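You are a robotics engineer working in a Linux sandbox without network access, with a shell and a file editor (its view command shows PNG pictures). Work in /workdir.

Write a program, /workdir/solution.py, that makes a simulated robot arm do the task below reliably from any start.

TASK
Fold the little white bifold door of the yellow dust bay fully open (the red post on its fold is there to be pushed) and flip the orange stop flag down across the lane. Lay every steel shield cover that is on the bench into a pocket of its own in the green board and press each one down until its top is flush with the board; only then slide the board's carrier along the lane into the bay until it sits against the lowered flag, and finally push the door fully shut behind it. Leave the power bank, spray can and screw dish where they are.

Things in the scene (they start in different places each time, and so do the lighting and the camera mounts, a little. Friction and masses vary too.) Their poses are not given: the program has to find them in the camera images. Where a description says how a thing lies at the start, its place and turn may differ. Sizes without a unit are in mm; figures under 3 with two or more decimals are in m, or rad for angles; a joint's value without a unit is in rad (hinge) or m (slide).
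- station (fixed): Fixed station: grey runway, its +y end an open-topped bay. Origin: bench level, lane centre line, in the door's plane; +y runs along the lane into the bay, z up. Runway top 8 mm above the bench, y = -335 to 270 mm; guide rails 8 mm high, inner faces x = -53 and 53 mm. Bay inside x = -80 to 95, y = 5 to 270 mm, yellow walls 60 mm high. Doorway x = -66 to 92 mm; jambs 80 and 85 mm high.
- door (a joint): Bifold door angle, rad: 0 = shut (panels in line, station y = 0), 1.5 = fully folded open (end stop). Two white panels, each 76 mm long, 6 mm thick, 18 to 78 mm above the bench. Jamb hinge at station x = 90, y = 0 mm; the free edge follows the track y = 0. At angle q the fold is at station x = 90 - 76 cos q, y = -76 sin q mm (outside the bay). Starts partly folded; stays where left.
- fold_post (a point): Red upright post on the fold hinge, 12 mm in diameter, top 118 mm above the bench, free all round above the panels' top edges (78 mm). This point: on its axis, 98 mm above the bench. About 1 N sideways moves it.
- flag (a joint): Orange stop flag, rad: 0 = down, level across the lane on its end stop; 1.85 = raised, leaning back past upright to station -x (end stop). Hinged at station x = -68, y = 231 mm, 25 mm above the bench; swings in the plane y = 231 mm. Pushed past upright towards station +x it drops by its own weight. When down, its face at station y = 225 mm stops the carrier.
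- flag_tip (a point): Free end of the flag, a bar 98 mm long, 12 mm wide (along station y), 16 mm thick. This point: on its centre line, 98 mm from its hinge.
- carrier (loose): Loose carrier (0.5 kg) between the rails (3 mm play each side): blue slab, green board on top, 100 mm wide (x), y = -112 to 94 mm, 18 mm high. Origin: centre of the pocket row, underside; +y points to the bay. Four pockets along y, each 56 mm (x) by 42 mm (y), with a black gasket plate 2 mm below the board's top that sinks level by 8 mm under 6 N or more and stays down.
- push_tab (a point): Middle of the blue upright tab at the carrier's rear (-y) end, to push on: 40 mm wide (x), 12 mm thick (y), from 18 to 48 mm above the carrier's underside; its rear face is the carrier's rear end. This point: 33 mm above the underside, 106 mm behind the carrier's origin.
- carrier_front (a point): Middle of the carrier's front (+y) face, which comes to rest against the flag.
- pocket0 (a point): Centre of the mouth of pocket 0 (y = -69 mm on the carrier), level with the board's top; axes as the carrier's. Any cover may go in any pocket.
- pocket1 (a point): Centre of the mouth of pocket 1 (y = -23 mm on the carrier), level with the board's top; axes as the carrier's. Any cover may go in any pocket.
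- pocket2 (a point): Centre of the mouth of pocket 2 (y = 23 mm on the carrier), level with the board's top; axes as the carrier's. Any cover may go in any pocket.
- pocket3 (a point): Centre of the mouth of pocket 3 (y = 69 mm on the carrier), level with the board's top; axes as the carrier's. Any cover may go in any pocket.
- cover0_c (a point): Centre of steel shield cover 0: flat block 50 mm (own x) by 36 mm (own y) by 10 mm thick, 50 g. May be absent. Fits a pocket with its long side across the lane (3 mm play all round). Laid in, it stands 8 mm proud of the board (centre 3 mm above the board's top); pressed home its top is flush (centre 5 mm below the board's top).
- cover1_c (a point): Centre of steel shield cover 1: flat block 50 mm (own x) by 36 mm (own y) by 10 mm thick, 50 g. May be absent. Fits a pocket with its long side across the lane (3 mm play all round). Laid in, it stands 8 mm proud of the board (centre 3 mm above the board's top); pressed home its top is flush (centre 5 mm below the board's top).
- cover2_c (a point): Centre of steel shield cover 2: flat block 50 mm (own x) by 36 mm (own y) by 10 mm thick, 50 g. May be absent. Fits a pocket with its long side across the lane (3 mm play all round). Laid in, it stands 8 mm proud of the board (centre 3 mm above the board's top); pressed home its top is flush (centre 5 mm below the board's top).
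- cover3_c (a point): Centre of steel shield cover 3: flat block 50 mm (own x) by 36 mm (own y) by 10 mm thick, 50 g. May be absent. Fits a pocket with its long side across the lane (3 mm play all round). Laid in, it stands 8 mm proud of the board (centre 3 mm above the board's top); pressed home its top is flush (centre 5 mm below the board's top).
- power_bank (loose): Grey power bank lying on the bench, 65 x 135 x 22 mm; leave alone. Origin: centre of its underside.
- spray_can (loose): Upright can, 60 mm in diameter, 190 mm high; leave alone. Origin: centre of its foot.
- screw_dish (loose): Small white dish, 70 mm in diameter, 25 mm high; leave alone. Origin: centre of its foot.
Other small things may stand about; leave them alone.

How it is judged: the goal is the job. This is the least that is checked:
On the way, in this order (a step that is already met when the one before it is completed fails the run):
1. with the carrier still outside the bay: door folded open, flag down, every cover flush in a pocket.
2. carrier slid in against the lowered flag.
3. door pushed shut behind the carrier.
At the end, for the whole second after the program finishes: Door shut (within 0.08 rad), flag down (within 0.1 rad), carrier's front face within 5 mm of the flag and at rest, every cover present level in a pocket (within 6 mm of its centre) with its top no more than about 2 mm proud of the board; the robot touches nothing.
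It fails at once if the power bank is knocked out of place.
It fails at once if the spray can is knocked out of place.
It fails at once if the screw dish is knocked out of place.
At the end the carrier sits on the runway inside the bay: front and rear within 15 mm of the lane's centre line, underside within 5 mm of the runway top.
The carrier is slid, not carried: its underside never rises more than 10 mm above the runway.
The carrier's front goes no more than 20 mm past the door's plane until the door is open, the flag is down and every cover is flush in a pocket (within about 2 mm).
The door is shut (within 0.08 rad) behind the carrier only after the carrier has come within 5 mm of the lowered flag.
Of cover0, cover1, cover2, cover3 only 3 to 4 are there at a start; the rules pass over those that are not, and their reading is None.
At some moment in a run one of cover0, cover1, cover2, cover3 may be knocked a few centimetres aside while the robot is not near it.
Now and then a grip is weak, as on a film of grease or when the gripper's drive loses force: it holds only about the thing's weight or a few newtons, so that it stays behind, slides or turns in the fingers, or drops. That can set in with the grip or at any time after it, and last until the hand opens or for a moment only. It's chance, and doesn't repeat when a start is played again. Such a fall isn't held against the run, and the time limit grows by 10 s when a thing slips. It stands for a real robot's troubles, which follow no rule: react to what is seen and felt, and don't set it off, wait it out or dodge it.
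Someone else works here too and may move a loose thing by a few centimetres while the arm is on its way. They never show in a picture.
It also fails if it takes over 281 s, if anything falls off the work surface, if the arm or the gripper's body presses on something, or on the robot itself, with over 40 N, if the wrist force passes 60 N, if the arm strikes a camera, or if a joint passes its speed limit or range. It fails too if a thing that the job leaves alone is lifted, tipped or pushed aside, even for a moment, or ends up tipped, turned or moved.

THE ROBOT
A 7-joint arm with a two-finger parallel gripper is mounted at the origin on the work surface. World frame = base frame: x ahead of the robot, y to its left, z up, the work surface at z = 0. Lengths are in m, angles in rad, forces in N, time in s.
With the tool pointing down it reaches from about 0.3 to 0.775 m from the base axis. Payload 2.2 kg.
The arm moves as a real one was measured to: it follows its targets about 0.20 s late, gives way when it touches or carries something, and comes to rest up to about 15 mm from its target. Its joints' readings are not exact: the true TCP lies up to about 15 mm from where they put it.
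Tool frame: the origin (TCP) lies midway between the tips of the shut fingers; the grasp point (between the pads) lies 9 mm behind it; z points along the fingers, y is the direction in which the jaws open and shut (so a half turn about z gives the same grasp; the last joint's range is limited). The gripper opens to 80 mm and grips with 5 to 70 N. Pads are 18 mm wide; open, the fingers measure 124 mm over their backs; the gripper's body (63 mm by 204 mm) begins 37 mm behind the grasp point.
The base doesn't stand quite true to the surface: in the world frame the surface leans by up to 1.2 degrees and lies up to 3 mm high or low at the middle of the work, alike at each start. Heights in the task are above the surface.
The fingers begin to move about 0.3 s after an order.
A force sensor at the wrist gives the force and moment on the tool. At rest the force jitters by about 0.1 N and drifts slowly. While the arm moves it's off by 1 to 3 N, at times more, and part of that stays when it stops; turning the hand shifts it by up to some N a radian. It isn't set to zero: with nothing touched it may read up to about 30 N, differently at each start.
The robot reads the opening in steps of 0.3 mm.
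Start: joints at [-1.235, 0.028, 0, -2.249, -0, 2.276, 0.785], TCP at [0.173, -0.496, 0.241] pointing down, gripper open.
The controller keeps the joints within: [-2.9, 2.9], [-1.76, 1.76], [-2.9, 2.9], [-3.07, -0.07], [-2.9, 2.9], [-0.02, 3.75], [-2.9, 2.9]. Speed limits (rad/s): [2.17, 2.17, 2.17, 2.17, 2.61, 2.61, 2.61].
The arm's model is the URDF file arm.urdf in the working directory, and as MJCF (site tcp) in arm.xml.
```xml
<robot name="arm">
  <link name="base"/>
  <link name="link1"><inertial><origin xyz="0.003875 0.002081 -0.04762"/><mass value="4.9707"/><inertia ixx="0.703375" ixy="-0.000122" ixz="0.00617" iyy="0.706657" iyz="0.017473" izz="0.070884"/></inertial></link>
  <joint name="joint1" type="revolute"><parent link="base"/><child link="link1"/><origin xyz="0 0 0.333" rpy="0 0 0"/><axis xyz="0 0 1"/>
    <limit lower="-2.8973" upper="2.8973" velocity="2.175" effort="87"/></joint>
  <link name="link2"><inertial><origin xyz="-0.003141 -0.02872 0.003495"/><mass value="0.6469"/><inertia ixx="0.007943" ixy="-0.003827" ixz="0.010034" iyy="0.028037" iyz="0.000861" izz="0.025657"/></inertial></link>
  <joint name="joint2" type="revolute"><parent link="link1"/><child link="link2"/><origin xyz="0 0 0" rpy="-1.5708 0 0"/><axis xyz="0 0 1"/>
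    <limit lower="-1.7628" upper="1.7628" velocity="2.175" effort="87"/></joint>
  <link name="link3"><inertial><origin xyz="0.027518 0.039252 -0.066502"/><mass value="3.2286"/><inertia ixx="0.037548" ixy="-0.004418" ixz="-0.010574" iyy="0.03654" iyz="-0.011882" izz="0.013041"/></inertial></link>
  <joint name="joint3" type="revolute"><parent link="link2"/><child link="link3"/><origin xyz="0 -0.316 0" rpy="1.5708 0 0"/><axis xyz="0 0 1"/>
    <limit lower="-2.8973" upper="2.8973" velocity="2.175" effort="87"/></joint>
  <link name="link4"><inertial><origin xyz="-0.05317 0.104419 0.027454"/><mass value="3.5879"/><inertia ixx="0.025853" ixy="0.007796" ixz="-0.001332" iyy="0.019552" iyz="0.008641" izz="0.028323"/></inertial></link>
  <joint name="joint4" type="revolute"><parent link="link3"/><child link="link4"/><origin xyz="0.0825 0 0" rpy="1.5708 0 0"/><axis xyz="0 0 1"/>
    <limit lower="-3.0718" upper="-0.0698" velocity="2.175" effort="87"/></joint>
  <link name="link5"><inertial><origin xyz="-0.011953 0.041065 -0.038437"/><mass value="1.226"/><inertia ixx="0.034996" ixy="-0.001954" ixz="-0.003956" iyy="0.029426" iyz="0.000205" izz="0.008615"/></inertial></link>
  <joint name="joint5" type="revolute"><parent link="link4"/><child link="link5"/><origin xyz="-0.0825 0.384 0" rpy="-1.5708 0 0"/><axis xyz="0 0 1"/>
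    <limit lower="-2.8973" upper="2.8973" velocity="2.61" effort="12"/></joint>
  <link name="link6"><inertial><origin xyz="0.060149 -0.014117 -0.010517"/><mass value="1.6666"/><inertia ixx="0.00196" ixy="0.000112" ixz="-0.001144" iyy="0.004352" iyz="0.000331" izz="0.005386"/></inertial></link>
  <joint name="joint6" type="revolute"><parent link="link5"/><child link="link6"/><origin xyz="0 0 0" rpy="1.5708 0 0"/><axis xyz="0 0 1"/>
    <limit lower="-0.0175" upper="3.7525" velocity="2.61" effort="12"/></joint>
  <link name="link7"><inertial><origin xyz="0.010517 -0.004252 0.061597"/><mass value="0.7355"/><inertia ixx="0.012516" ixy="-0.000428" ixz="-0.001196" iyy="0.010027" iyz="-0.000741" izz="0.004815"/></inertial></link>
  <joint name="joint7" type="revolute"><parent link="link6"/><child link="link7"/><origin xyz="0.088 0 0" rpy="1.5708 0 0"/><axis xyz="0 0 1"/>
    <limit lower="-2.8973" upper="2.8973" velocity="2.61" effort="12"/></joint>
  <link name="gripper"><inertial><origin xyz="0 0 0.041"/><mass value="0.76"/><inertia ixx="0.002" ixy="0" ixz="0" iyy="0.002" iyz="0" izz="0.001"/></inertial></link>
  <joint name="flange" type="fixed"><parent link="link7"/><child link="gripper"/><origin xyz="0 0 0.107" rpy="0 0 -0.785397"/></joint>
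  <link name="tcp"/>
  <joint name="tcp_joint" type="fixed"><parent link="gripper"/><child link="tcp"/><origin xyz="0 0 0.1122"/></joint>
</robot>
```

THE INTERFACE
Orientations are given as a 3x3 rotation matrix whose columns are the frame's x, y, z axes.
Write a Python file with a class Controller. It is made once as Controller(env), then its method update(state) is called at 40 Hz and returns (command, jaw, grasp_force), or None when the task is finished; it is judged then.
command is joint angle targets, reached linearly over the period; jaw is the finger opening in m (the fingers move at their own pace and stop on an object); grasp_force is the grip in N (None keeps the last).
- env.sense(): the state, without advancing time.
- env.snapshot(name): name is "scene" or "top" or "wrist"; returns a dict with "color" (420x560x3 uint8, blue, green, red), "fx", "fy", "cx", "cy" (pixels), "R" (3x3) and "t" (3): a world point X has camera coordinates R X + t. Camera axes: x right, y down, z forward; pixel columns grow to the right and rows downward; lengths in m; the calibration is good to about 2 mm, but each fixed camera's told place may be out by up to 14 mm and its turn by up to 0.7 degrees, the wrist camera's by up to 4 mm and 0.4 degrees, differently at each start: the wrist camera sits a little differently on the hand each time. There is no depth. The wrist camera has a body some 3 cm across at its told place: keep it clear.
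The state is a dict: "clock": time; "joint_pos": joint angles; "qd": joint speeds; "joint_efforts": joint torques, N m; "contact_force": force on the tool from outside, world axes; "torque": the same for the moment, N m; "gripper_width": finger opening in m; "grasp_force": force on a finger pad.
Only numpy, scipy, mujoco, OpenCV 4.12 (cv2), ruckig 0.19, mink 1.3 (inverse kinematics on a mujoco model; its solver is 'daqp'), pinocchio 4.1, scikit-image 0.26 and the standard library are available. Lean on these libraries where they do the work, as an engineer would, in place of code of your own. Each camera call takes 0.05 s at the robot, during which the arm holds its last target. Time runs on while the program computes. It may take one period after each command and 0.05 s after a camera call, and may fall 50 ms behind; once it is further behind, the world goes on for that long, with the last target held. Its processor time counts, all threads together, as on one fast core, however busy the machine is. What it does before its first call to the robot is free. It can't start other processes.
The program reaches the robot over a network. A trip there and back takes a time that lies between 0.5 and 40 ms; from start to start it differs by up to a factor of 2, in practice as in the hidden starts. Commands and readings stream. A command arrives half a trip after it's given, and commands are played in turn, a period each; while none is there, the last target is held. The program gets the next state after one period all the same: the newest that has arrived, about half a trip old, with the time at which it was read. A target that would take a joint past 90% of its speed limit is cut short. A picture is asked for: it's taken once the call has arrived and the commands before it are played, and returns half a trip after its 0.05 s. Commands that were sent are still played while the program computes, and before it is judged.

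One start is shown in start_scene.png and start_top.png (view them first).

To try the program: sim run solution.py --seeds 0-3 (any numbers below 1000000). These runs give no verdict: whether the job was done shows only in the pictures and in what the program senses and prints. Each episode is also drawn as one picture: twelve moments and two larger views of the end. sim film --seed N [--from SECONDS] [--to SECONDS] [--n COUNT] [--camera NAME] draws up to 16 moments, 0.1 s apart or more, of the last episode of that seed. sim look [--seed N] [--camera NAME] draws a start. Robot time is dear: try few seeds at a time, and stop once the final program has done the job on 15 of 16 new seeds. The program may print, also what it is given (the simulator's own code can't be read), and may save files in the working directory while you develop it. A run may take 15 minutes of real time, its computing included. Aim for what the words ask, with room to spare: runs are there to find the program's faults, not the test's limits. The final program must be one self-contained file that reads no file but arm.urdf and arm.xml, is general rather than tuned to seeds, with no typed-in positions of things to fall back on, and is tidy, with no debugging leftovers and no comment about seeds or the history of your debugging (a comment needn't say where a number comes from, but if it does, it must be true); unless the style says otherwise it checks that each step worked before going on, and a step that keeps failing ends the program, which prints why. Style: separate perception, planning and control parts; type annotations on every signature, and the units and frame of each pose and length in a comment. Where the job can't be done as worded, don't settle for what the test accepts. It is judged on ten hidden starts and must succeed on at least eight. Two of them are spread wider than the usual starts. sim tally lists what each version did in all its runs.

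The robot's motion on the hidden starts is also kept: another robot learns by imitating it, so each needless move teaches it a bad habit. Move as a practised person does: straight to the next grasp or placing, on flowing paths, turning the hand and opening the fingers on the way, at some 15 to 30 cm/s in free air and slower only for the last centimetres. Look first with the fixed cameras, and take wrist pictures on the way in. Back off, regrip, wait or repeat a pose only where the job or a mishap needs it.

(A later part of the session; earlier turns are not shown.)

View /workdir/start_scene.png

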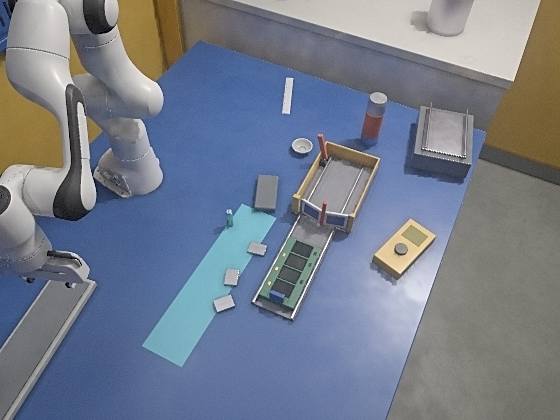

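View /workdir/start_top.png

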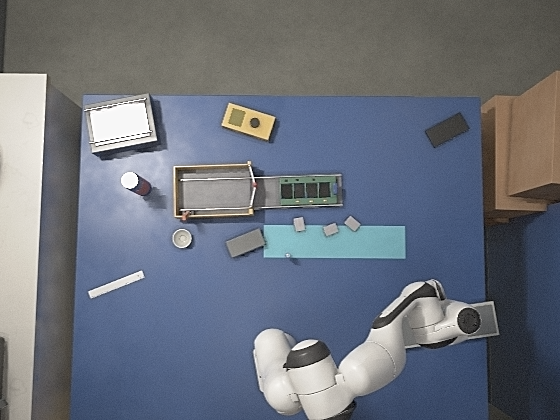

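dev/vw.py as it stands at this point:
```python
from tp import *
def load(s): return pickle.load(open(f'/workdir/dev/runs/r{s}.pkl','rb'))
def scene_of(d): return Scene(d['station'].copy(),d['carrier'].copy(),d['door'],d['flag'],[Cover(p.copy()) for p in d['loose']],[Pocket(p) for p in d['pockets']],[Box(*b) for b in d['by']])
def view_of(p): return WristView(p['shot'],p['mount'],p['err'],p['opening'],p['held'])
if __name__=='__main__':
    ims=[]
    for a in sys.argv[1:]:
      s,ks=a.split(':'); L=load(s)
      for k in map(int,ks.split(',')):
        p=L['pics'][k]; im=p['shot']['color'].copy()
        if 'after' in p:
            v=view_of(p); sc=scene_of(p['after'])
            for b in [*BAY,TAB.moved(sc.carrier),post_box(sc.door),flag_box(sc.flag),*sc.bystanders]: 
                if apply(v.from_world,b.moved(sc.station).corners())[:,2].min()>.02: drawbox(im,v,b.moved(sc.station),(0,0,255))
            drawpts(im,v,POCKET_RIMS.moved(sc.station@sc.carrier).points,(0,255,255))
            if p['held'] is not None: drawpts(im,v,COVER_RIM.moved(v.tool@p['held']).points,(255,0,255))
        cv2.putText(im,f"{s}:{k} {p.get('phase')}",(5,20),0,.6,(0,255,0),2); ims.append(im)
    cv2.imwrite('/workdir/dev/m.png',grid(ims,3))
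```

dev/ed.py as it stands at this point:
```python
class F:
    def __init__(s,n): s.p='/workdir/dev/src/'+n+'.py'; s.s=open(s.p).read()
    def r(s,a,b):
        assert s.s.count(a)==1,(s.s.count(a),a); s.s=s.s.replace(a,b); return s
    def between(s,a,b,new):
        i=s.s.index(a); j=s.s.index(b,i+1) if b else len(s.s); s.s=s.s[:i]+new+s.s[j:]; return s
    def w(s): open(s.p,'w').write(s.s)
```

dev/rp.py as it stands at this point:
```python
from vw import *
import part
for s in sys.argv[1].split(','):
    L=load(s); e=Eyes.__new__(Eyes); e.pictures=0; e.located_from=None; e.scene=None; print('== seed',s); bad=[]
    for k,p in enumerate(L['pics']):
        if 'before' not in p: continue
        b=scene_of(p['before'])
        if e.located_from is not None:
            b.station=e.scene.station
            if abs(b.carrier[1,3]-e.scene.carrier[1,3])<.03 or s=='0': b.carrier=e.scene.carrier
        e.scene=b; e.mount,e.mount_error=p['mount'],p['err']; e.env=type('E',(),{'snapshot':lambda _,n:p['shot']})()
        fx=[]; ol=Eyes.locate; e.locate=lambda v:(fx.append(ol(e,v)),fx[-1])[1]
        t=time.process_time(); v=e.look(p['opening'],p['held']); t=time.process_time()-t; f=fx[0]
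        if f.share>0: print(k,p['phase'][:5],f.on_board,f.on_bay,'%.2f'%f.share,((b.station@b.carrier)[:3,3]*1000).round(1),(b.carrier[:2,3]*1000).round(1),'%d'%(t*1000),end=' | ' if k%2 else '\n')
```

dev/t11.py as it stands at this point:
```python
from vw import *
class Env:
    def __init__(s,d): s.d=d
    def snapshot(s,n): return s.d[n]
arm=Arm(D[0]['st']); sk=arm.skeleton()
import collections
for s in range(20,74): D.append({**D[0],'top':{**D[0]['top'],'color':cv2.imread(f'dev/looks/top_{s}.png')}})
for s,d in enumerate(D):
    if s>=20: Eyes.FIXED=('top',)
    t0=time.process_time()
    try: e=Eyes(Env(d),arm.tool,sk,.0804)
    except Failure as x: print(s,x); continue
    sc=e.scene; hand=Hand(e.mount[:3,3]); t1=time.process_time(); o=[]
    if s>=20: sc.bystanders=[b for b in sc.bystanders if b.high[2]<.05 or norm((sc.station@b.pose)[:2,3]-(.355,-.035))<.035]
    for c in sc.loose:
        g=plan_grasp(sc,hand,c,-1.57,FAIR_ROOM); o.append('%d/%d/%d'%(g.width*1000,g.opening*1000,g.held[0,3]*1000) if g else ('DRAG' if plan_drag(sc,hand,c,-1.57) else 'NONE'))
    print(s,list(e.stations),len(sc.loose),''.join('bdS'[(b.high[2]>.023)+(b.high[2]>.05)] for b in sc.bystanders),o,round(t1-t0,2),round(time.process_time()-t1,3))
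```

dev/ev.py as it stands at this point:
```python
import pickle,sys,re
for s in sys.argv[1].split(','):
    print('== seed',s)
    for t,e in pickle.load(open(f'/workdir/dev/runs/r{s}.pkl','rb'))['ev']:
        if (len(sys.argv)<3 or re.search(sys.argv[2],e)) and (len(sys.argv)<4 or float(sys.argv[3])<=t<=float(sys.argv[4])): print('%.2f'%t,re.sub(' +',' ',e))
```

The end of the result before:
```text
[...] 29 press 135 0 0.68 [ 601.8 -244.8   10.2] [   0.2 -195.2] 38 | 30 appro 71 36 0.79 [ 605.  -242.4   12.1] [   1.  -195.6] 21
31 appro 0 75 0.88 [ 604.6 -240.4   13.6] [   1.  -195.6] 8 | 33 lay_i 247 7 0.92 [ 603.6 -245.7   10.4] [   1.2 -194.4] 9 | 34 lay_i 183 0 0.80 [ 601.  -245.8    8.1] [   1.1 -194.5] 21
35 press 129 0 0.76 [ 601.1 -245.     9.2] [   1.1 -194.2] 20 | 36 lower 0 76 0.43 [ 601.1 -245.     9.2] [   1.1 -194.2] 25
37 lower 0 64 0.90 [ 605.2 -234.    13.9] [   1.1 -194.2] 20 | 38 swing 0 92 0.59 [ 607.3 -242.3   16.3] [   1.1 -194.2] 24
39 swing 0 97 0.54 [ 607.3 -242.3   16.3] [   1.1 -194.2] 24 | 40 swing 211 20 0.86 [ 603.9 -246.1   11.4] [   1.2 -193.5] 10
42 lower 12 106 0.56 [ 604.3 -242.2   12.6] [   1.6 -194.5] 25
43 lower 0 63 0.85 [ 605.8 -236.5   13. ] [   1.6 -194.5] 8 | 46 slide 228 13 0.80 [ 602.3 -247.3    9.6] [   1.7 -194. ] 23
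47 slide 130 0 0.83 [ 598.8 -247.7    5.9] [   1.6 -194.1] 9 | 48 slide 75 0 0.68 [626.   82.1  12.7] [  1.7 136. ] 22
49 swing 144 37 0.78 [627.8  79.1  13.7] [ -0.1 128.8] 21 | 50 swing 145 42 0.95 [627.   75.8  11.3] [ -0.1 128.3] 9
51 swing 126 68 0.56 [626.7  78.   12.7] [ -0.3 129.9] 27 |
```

```bash
cd /workdir && cat > dev/t17.py <<'E'
from vw import *
import part
ims=[]; last={}
oa=part.align
def al(view,cues,move,spread,radii):
    r=oa(view,cues,move,spread,radii); last.setdefault('l',[]).append((move(r.params,Edges.join([c.edges for c in cues]).points),r.matched)); return r
part.align=al
for a in sys.argv[1:]:
  s,ks=a.split(':'); L=load(s)
  for k in map(int,ks.split(',')):
    p=L['pics'][k]; v=view_of(p); e=Eyes.__new__(Eyes); e.scene=scene_of(p['before']); e.located_from=p['located']; last.clear(); f=e.locate(v)
    im=v.image.copy()
    if last:
      pts,m=min(last['l'],key=lambda x:abs(x[1].mean()-f.share))
      for q,ok in zip(v.project(pts),m): cv2.circle(im,tuple(np.rint(q).astype(int).tolist()),1,(0,255,0) if ok else (0,0,255),-1)
    cv2.putText(im,f"{s}:{k} {f.share:.2f}",(5,20),0,.6,(0,255,0),2); ims.append(im)
    ims.append(cv2.cvtColor(np.clip(v.yellow*3+20,0,255).astype(np.uint8),cv2.COLOR_GRAY2BGR))
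cv2.imwrite('dev/m.png',grid(ims,4))
E
python dev/t17.py 2:36,38,39,42,51,29
```

View /workdir/dev/m.png

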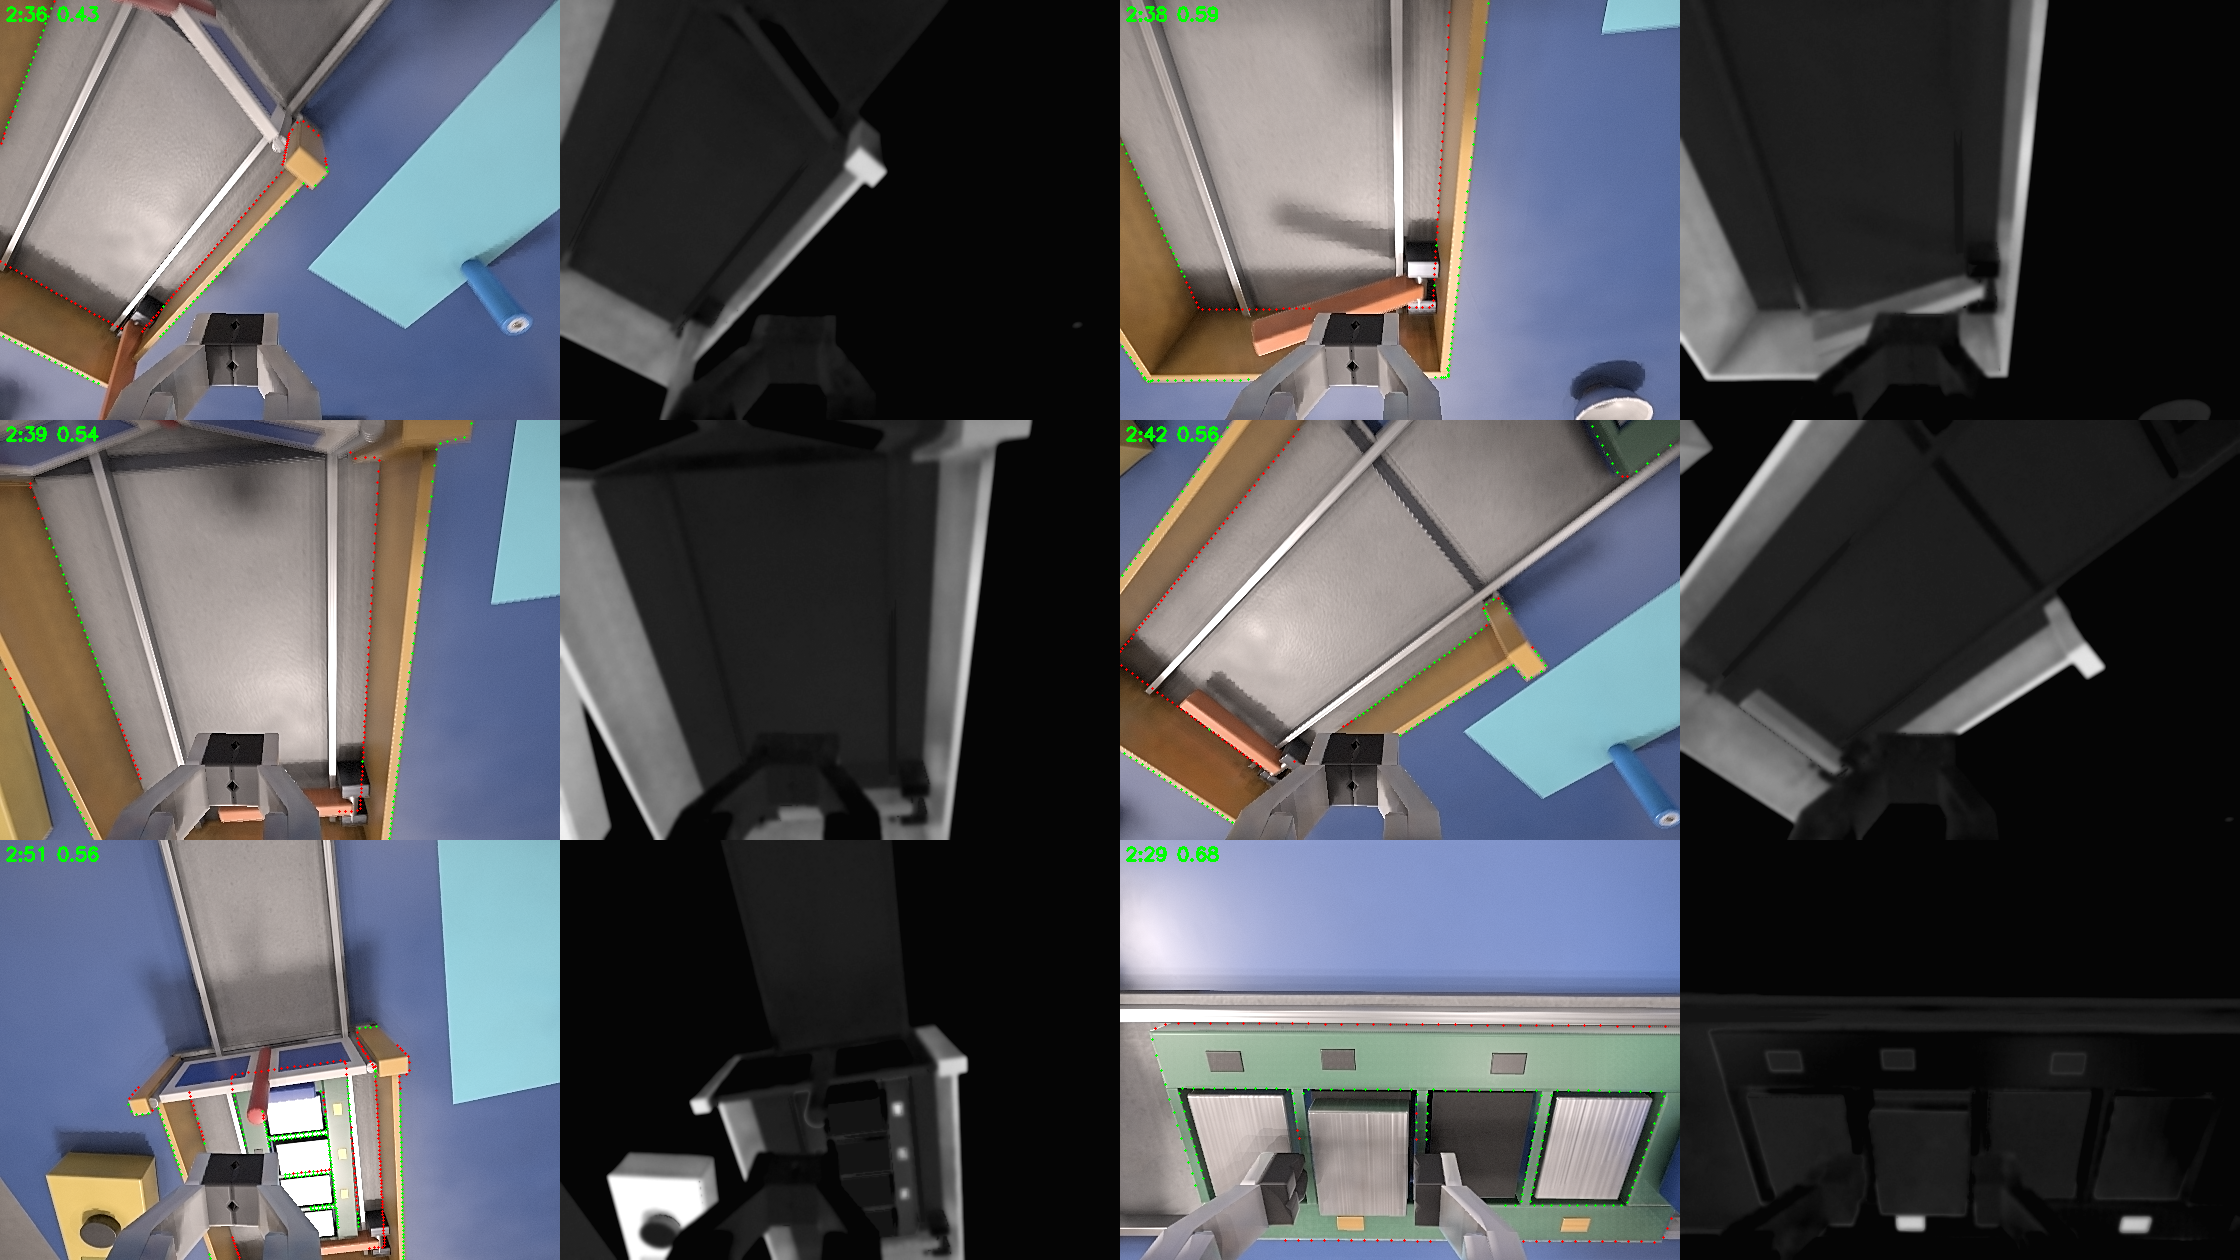

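```bash
cd /workdir && cat > dev/t18.py <<'E'
from vw import *
import part
V=[]
for s in (0,1,2,3,9,10,17):
    L=load(s)
    for p in L['pics']:
        if 'after' in p and p['phase'] in('lower_flag','swing_door','shut_door'):
            v=view_of(p); sc=scene_of(p['after'])
            if p is [q for q in L['pics'] if 'after' in q][-1]: sc.door=0
            V.append((v,sc))
def score(P):
    t,f,h,ja,jb,jy,jc,i=np.array(P)/1000
    part.BAY=(Box((-.08-t,.005,f),(-.08-i,.27+t,h)),Box((.095+i,.005,f),(.095+t,.27+t,h)),Box((-.08-t,.27+i,f),(.095+t,.27+t,h)),Box((-ja,-jy,f),(-.066,jc,.08)),Box((.092,-jy,f),(jb,jc,.085)))
    n=0; sh=[]
    for v,sc in V:
        e=Eyes.__new__(Eyes); e.scene=sc; st=Fix(sc.station,sc.carrier); sp=(.005,.005,.004,.003,.003,.006,.0005,.002,.002); pv=apply(inverse(sc.station),v.tool[:3,3])*(1,1,0); hid=e.clutter(v,st)
        fx=align_station(v,st,pv,sp,(12,6,3,2),hid); n+=fx.on_bay+fx.on_board; sh.append(fx.share)
    return np.mean(sh),n,np.sort(sh)[:4].round(2)
P=[5,8,60,85,105,6,6,0]; best=score(P); print(len(V),best)
for rnd in range(2):
  for k in range(8):
    for d in (1,-1):
        while True:
            Q=list(P); Q[k]+=d*(1 if k in(0,7) else 2)/(1+rnd); s=score(Q)
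            if s[0]>best[0]+.001: P,best=Q,s; print(P,best)
            else: break
E
python dev/t18.py
```

```text
58 (np.float64(0.715263112985506), 7738, array([0.  , 0.27, 0.43, 0.44]))
[4.0, 8, 60, 85, 105, 6, 6, 0] (np.float64(0.7176803104572292), 7745, array([0.  , 0.42, 0.44, 0.54]))
[4.0, 8, 60, 85, 103.0, 6, 6, 0] (np.float64(0.7199204431094861), 7768, array([0.  , 0.42, 0.44, 0.54]))
[4.0, 8, 60, 85, 103.0, 4.0, 6, 0] (np.float64(0.7244884466367145), 7831, array([0.  , 0.42, 0.44, 0.53]))
[4.0, 8, 60, 84.0, 103.0, 4.0, 6, 0] (np.float64(0.7264531296528938), 7844, array([0.  , 0.42, 0.45, 0.53]))
```

```bash
cd /workdir && cat > dev/e10.py <<'E'
from ed import F
F('2_perc').r('''    channel: Array
    step: float
''','''    channel: Array
    step: float
    play: float = 1.3  # px by which an edge may be off and still match
''').r('''        matched = valid & (np.abs(offsets - slopes @ change) < 1.3)
''','''        matched = valid & (np.abs(offsets - slopes @ change) < play)
''').r('''    normals, spread = edges''','''    play = np.concatenate([np.full(len(cue.edges.points), cue.play) for cue in cues])
    normals, spread = edges''').r("visible(view, hidden), view.green, 5),","visible(view, hidden), view.green, 5, view.HUE_BLUR),"
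).r("reach=2.5), view.yellow, 10)]","reach=2.5), view.yellow, 10,\n                view.HUE_BLUR)]"
).r('''    """One picture, and where it was taken from."""
''','''    """One picture, and where it was taken from."""

    HUE_BLUR = 1.3  # px by which an edge between two hues may be off
''').r('''true place on the hand."""

    def __init__''','''true place on the hand."""

    HUE_BLUR = 2.6

    def __init__''').r('''def find_door(view: View, station: Pose) -> float | None:
    return find_red_part(view, station, post_box, np''','''def find_door(view: View, station: Pose, foot: float) -> float | None:
    """The door's angle from the post, of which the part above the height `foot` is in sight."""
    return find_red_part(view, station, lambda door: post_box(door, foot), np''').r("find_door(*pair))","find_door(*pair, PANEL_TOP))").w()
F('1_head').r("def post_box(door: float) -> Box:","def post_box(door: float, foot: float = PANEL_FOOT) -> Box:").r('"""The red post, station frame."""','"""The red post from the height `foot` up, station frame."""').r("-POST_RADIUS, 0.018)","-POST_RADIUS, foot)"
).r("POST_RADIUS, POST_TOP = ","PANEL_FOOT, PANEL_TOP = 0.018, 0.078\nPOST_RADIUS, POST_TOP = ").r("Box((-0.004, -0.004, 0.018), (DOOR_PANEL + 0.004, 0.004, 0.078))","Box((-0.004, -0.004, PANEL_FOOT), (DOOR_PANEL + 0.004, 0.004, PANEL_TOP))").w()
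F('4_ctrl').r("find_door(view, scene.station)","find_door(view, scene.station, PANEL_FOOT)").r('''        touched_at = self.arm.tool[:3, 3].copy()
''','''        touched_at, scene.door = self.arm.tool[:3, 3].copy(), stop
''').w()
E
PYTHONPATH=dev python dev/e10.py; for s in 2 0 3; do python dev/rp.py $s | tr '|' '\n' | awk '{printf "%s:%s ",$1,$5}'; echo; done;  python - <<'E'
import sys; sys.path.insert(0,'dev')
from vw import *
arm=Arm(D[0]['st'])
class Env:
    def __init__(s,d): s.d=d
    def snapshot(s,n): return s.d[n]
for d in D:
    e=Eyes(Env(d),arm.tool,arm.skeleton(),.0804); print([None if (x:=find_door(View(d[n]),e.stations[n],.078)) is None else round(x,2) for n in e.FIXED],end=' ')
E
```

```text
==: 6:0.74 7:0.88 8:0.98 9:0.96 10:0.79 11:0.71 13:0.99 14:0.98 15:0.98 17:0.99 18:0.99 19:0.98 22:0.81 23:0.83 24:0.96 25:0.98 27:0.86 28:0.87 29:0.78 30:0.81 31:0.88 33:0.94 34:0.95 35:0.83 36:0.47 37:0.89 38:0.60 39:0.54 40:0.94 42:0.56 43:0.84 46:0.82 47:0.86 48:0.74 49:0.83 50:0.97 51:0.60 : 
==: 6:0.99 7:0.98 8:0.96 9:0.99 10:0.95 12:0.80 13:0.85 14:0.84 15:0.96 16:1.00 18:0.98 19:0.73 20:0.72 21:0.93 22:0.96 23:0.99 24:1.00 25:0.91 26:0.85 27:0.81 28:0.89 29:0.89 30:0.69 31:0.80 32:0.87 34:0.84 35:0.77 36:0.23 37:0.09 38:0.14 39:0.49 : 
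==: 5:0.75 6:1.00 7:1.00 8:0.98 9:1.00 10:0.93 11:0.62 12:1.00 13:1.00 14:0.98 15:0.93 17:0.69 18:0.98 19:0.99 20:0.91 25:0.85 26:0.71 27:0.74 28:0.79 29:0.98 32:0.65 33:0.78 34:0.89 36:0.94 37:1.00 38:0.68 39:0.82 40:0.96 41:0.86 : 
[0.45, None] [0.3, 0.41] [0.3, 0.38] [0.21, 0.35] [0.31, 0.45] [0.48, 0.61] [0.26, 0.36] [0.42, 0.52] [0.42, 0.47] [0.5, 0.62] [0.34, None] [0.26, 0.33] [None, 0.45] [0.57, 0.56] [0.22, 0.37] [None, 0.44] [None, 0.5] [0.33, 0.48] [0.4, 0.51] [None, 0.4]
```

```bash
cd /workdir && python - <<'E'
import sys; sys.path.insert(0,'dev')
from vw import *
np.set_printoptions(precision=1)
for s,ks in ((2,(36,38,39,42,51)),(10,(28,30,31)),(17,(31,32,33,34))):
  L=load(s)
  for k in ks:
    p=L['pics'][k]; v=view_of(p); sc=scene_of(p['after']); e=Eyes.__new__(Eyes); e.scene=sc; o=[]
    for tilt,z in ((.003,.003),(.003,.01),(.01,.003),(.03,.02)):
        fx=Fix(sc.station,sc.carrier); sp=(.007,.007,z,tilt,tilt,2*tilt,.0005,.002,.002); pv=apply(inverse(sc.station),v.tool[:3,3])*(1,1,0); hid=e.clutter(v,fx)
        for r in ((20,10,5),(8,4,2)): fx=align_station(v,fx,pv,sp,r,hid)
        d=inverse(sc.station)@fx.station
        o.append('%.2f %s %s'%(fx.share,(apply(d,pv)-pv)*1000,cv2.Rodrigues(d[:3,:3].copy())[0].ravel()*57.3))
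    print(s,k,' | '.join(o))
E
```

```text
2 36 0.50 [3.5 4.  5.8] [ 0.1 -0.1 -0.2] | 0.50 [3.5 4.  5.9] [ 0.  -0.  -0.2] | 0.50 [3.5 3.5 4.9] [ 0.4 -0.3 -0.3] | 0.50 [3.5 3.5 5.1] [ 0.3 -0.3 -0.2]
2 38 0.59 [ 0.   0.1 -0.2] [ 0.  -0.1 -0. ] | 0.59 [ 0.   0.1 -0.2] [ 0.  -0.1 -0. ] | 0.59 [ 0.   0.2 -0.5] [ 0.1 -0.2 -0.1] | 0.59 [ 0.   0.3 -0.5] [ 0.2 -0.2 -0.1]
2 39 0.54 [-1.2 -2.  -2.1] [ 0.1 -0.1  0. ] | 0.54 [-1.2 -1.8 -2.1] [ 0.1 -0.1  0. ] | 0.56 [-1.2 -1.9 -3. ] [ 0.2 -0.7 -0. ] | 0.55 [-1.3 -2.  -4.2] [ 0.4 -1.7 -0.1]
2 42 0.57 [-0. -0. -0.] [ 0.   0.1 -0.1] | 0.57 [-0.  -0.1 -0. ] [ 0.   0.1 -0. ] | 0.58 [-0.1 -0.  -0. ] [ 0.1  0.3 -0.1] | 0.58 [-0.1 -0.  -0. ] [ 0.1  0.4 -0.1]
2 51 0.60 [ 0.8 -0.1 -0.7] [0.2 0.1 0.4] | 0.60 [ 0.8  0.  -0.8] [0.2 0.1 0.4] | 0.59 [ 0.7  0.7 -0.9] [0.3 0.6 0.4] | 0.59 [ 0.6  0.6 -0.7] [0.3 0.9 0.4]
10 28 0.67 [ 0.   0.2 -0.5] [ 0.1 -0.1  0. ] | 0.67 [ 0.   0.2 -0.4] [ 0.1 -0.1  0. ] | 0.65 [ 0.3  1.2 -2.5] [ 0.3 -0.7  0.1] | 0.67 [ 0.3  1.4 -2.9] [ 0.3 -0.8  0.1]
10 30 0.69 [ 0.1  0.1 -0.7] [-0.  -0.3  0. ] | 0.69 [ 0.1  0.1 -0.7] [-0.  -0.3  0. ] | 0.68 [ 0.2  0.4 -1.3] [ 0.1 -0.5 -0. ] | 0.68 [ 0.2  0.5 -1.3] [ 0.1 -0.5 -0. ]
10 31 0.75 [ 0. -0. -0.] [-0. -0. -0.] | 0.75 [ 0.  -0.1 -0. ] [-0. -0.  0.] | 0.74 [ 0.  -0.  -0.4] [ 0.  -0.3 -0. ] | 0.73 [-0.  -0.  -1.5] [ 0.2 -1.1 -0.1]
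17 31 0.68 [ 0.1  0.1 -0.3] [ 0.  -0.1  0. ] | 0.68 [ 0.1  0.2 -0.4] [ 0.  -0.1  0. ] | 0.68 [ 0.9  1.  -2.5] [-0.  -0.6  0. ] | 0.68 [ 1.7  2.8 -5.2] [ 0.4 -1.2  0.4]
17 32 0.65 [ 0.  -0.2 -0. ] [ 0.  -0.1  0. ] | 0.65 [ 0.1 -0.1 -0.1] [ 0.  -0.1  0. ] | 0.65 [ 0.4 -1.  -0.2] [ 0.1 -0.4  0. ] | 0.65 [ 0.8 -0.3 -1. ] [ 0.1 -0.6  0. ]
17 33 0.59 [ 0.  -0.  -0.3] [ 0.1 -0.1 -0. ] | 0.59 [ 0.  -0.  -0.4] [ 0.1 -0.1 -0. ] | 0.59 [ 0.   0.2 -1. ] [ 0.3 -0.3 -0.1] | 0.59 [ 0. -0. -1.] [ 0.4 -0.3 -0.1]
17 34 0.67 [-0.   0.1 -0.2] [ 0.1 -0.1 -0. ] | 0.68 [-0.   0.1 -0.2] [ 0.1 -0.1 -0. ] | 0.64 [-0.2 -0.1 -1.7] [ 0.4 -1.4 -0.1] | 0.65 [-0.2 -0.2 -2.1] [ 0.4 -1.7 -0.2]
```

```bash
cd /workdir && sed -i 's/view.yellow, 10,/view.yellow, 6,/' dev/src/2_perc.py; for s in 2 17 3; do python dev/rp.py $s | tr '|' '\n' | awk '{printf "%s:%s ",$1,$5}'; echo; done; python dev/t17.py 2:36,39; python dev/t11.py | awk '{printf "%s ", ($3 ~ /scene/) ? $4 : $3}'
```

View /workdir/dev/m.png

```text
==: 6:0.74 7:0.88 8:0.98 9:0.96 10:0.79 11:0.71 13:0.99 14:0.98 15:0.98 17:0.99 18:0.99 19:0.98 22:0.81 23:0.83 24:0.96 25:0.98 27:0.86 28:0.87 29:0.78 30:0.87 31:0.98 33:0.93 34:0.95 35:0.83 36:0.83 37:0.97 38:0.81 39:0.89 40:0.94 42:0.82 43:0.95 46:0.86 47:0.86 48:0.81 49:0.82 50:0.94 51:0.75 : 
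==: 7:0.95 8:0.93 9:0.91 10:0.99 14:0.73 15:0.67 16:0.60 17:0.17 22:0.96 23:0.97 28:0.95 29:0.93 30:0.93 31:0.83 32:0.97 33:0.82 34:0.91 35:0.82 37:0.80 38:0.84 39:0.79 40:0.85 41:0.93 42:0.74 
==: 5:0.75 6:1.00 7:1.00 8:0.98 9:1.00 10:0.96 11:0.62 12:1.00 13:1.00 14:0.98 15:0.92 17:0.69 18:0.98 19:0.99 20:0.91 25:0.87 26:0.71 27:0.74 28:0.93 29:1.00 32:0.93 33:0.92 34:0.92 36:0.96 37:1.00 38:0.92 39:0.93 40:0.96 41:0.89 : 
4 4 4 4 3 4 3 4 4 4 4 4 3 4 4 4 4 4 4 3 4 4 4 4 3 3 3 4 4 3 4 3 3 3 4 4 4 3 4 3 3 3 4 4 3 3 3 4 3 4 3 3 3 4 4 4 3 4 3 3 4 3 4 4 3 3 3 3 3 4 4 3 3 3
```

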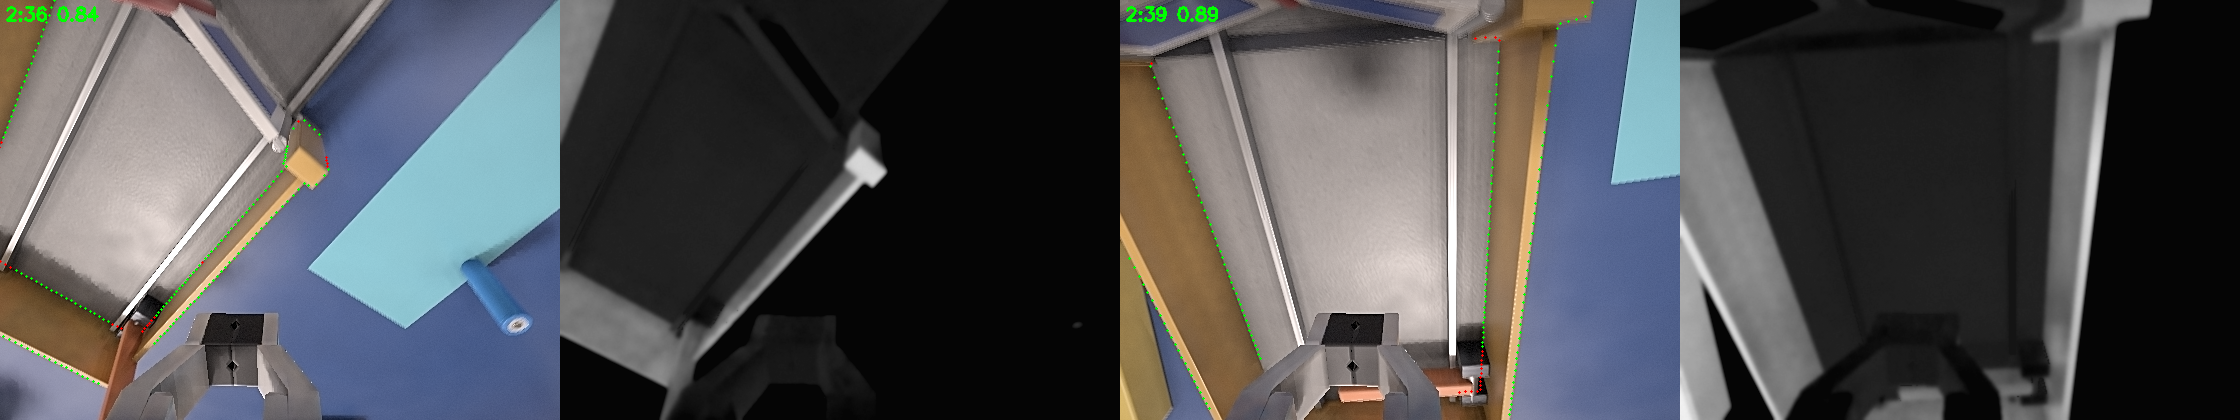

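```bash
cd /workdir && sed -i 's/view.yellow, 6,/view.yellow, 5,/' dev/src/2_perc.py; sed -i "/cv2.COLOR_GRAY2BGR/d" dev/t17.py; python dev/t17.py 17:13,14,15,16,17 3:11,17,26,27 2:6,11,22; python dev/ev.py 17 . 12 18
```

View /workdir/dev/m.png

```text
== seed 17
12.20  grip 50 66 ground -0.7
12.20 > lay_in [] [ 438.1 -406.1 0.5]
12.23 look 13 0 0 carrier [ 599.9 -195.9 9.1][-0. -0.2 -1.8] rel [ -0.2 -199.6] tool [-155.6 -414.7 -0.3] ms 18
12.23  held [-0.5 0. -8.8] ('[-1.2 0.2 -8.8]', 0.1, 0.4)
13.28 look 14 50 0 carrier [ 597.9 -196.9 7.5][-0. -0.1 -2. ] rel [ -0.3 -199.8] tool [ -64.1 -328.3 94.9] ms 33
13.28  held [-1.2 0.2 -8.8] ('[-1.2 0.2 -8.8]', 0.1, 0.4)
13.73 look 15 47 0 carrier [ 599. -197.7 9.5][-0.1 -0.1 -2. ] rel [ -0.2 -199.4] tool [ -4.2 -270.1 67.3] ms 53
13.73  held [-1.2 0.2 -8.8] ('[-1.2 0.2 -8.8]', 0.1, 0.4)
14.50 feel False force [ 0.3 0.1 -0.6] station [ -0.8 -268.9 28. ] left [ 0.7 -0.8 -1.5]
14.88 > press [0] [ 597.3 -268.5 29.8]
15.25 look 16 34 0 carrier [ 599. -196.8 9. ][-0.1 -0.1 -1.8] rel [ -0.2 -199.1] tool [ 1.9 -271. 38.7] ms 38
15.25  seated 0 [ 1.1 -0.8 8. ][ 0. -0.1 0.5] [179, 89, 0, 0] [True, False, False, False]
16.48  pressed [ -0.2 -69.1 0.6]
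16.63 > drag_free [] [ 597.3 -265.9 29.9]
17.91 look 17 0 0 carrier [ 599. -196.8 9. ][-0.1 -0.1 -1.8] rel [ -0.2 -199.1] tool [-133.4 -91.2 64.8] ms 31
17.91  covers ['*[464.8 -77.8 10.5]10.0'] 2
```

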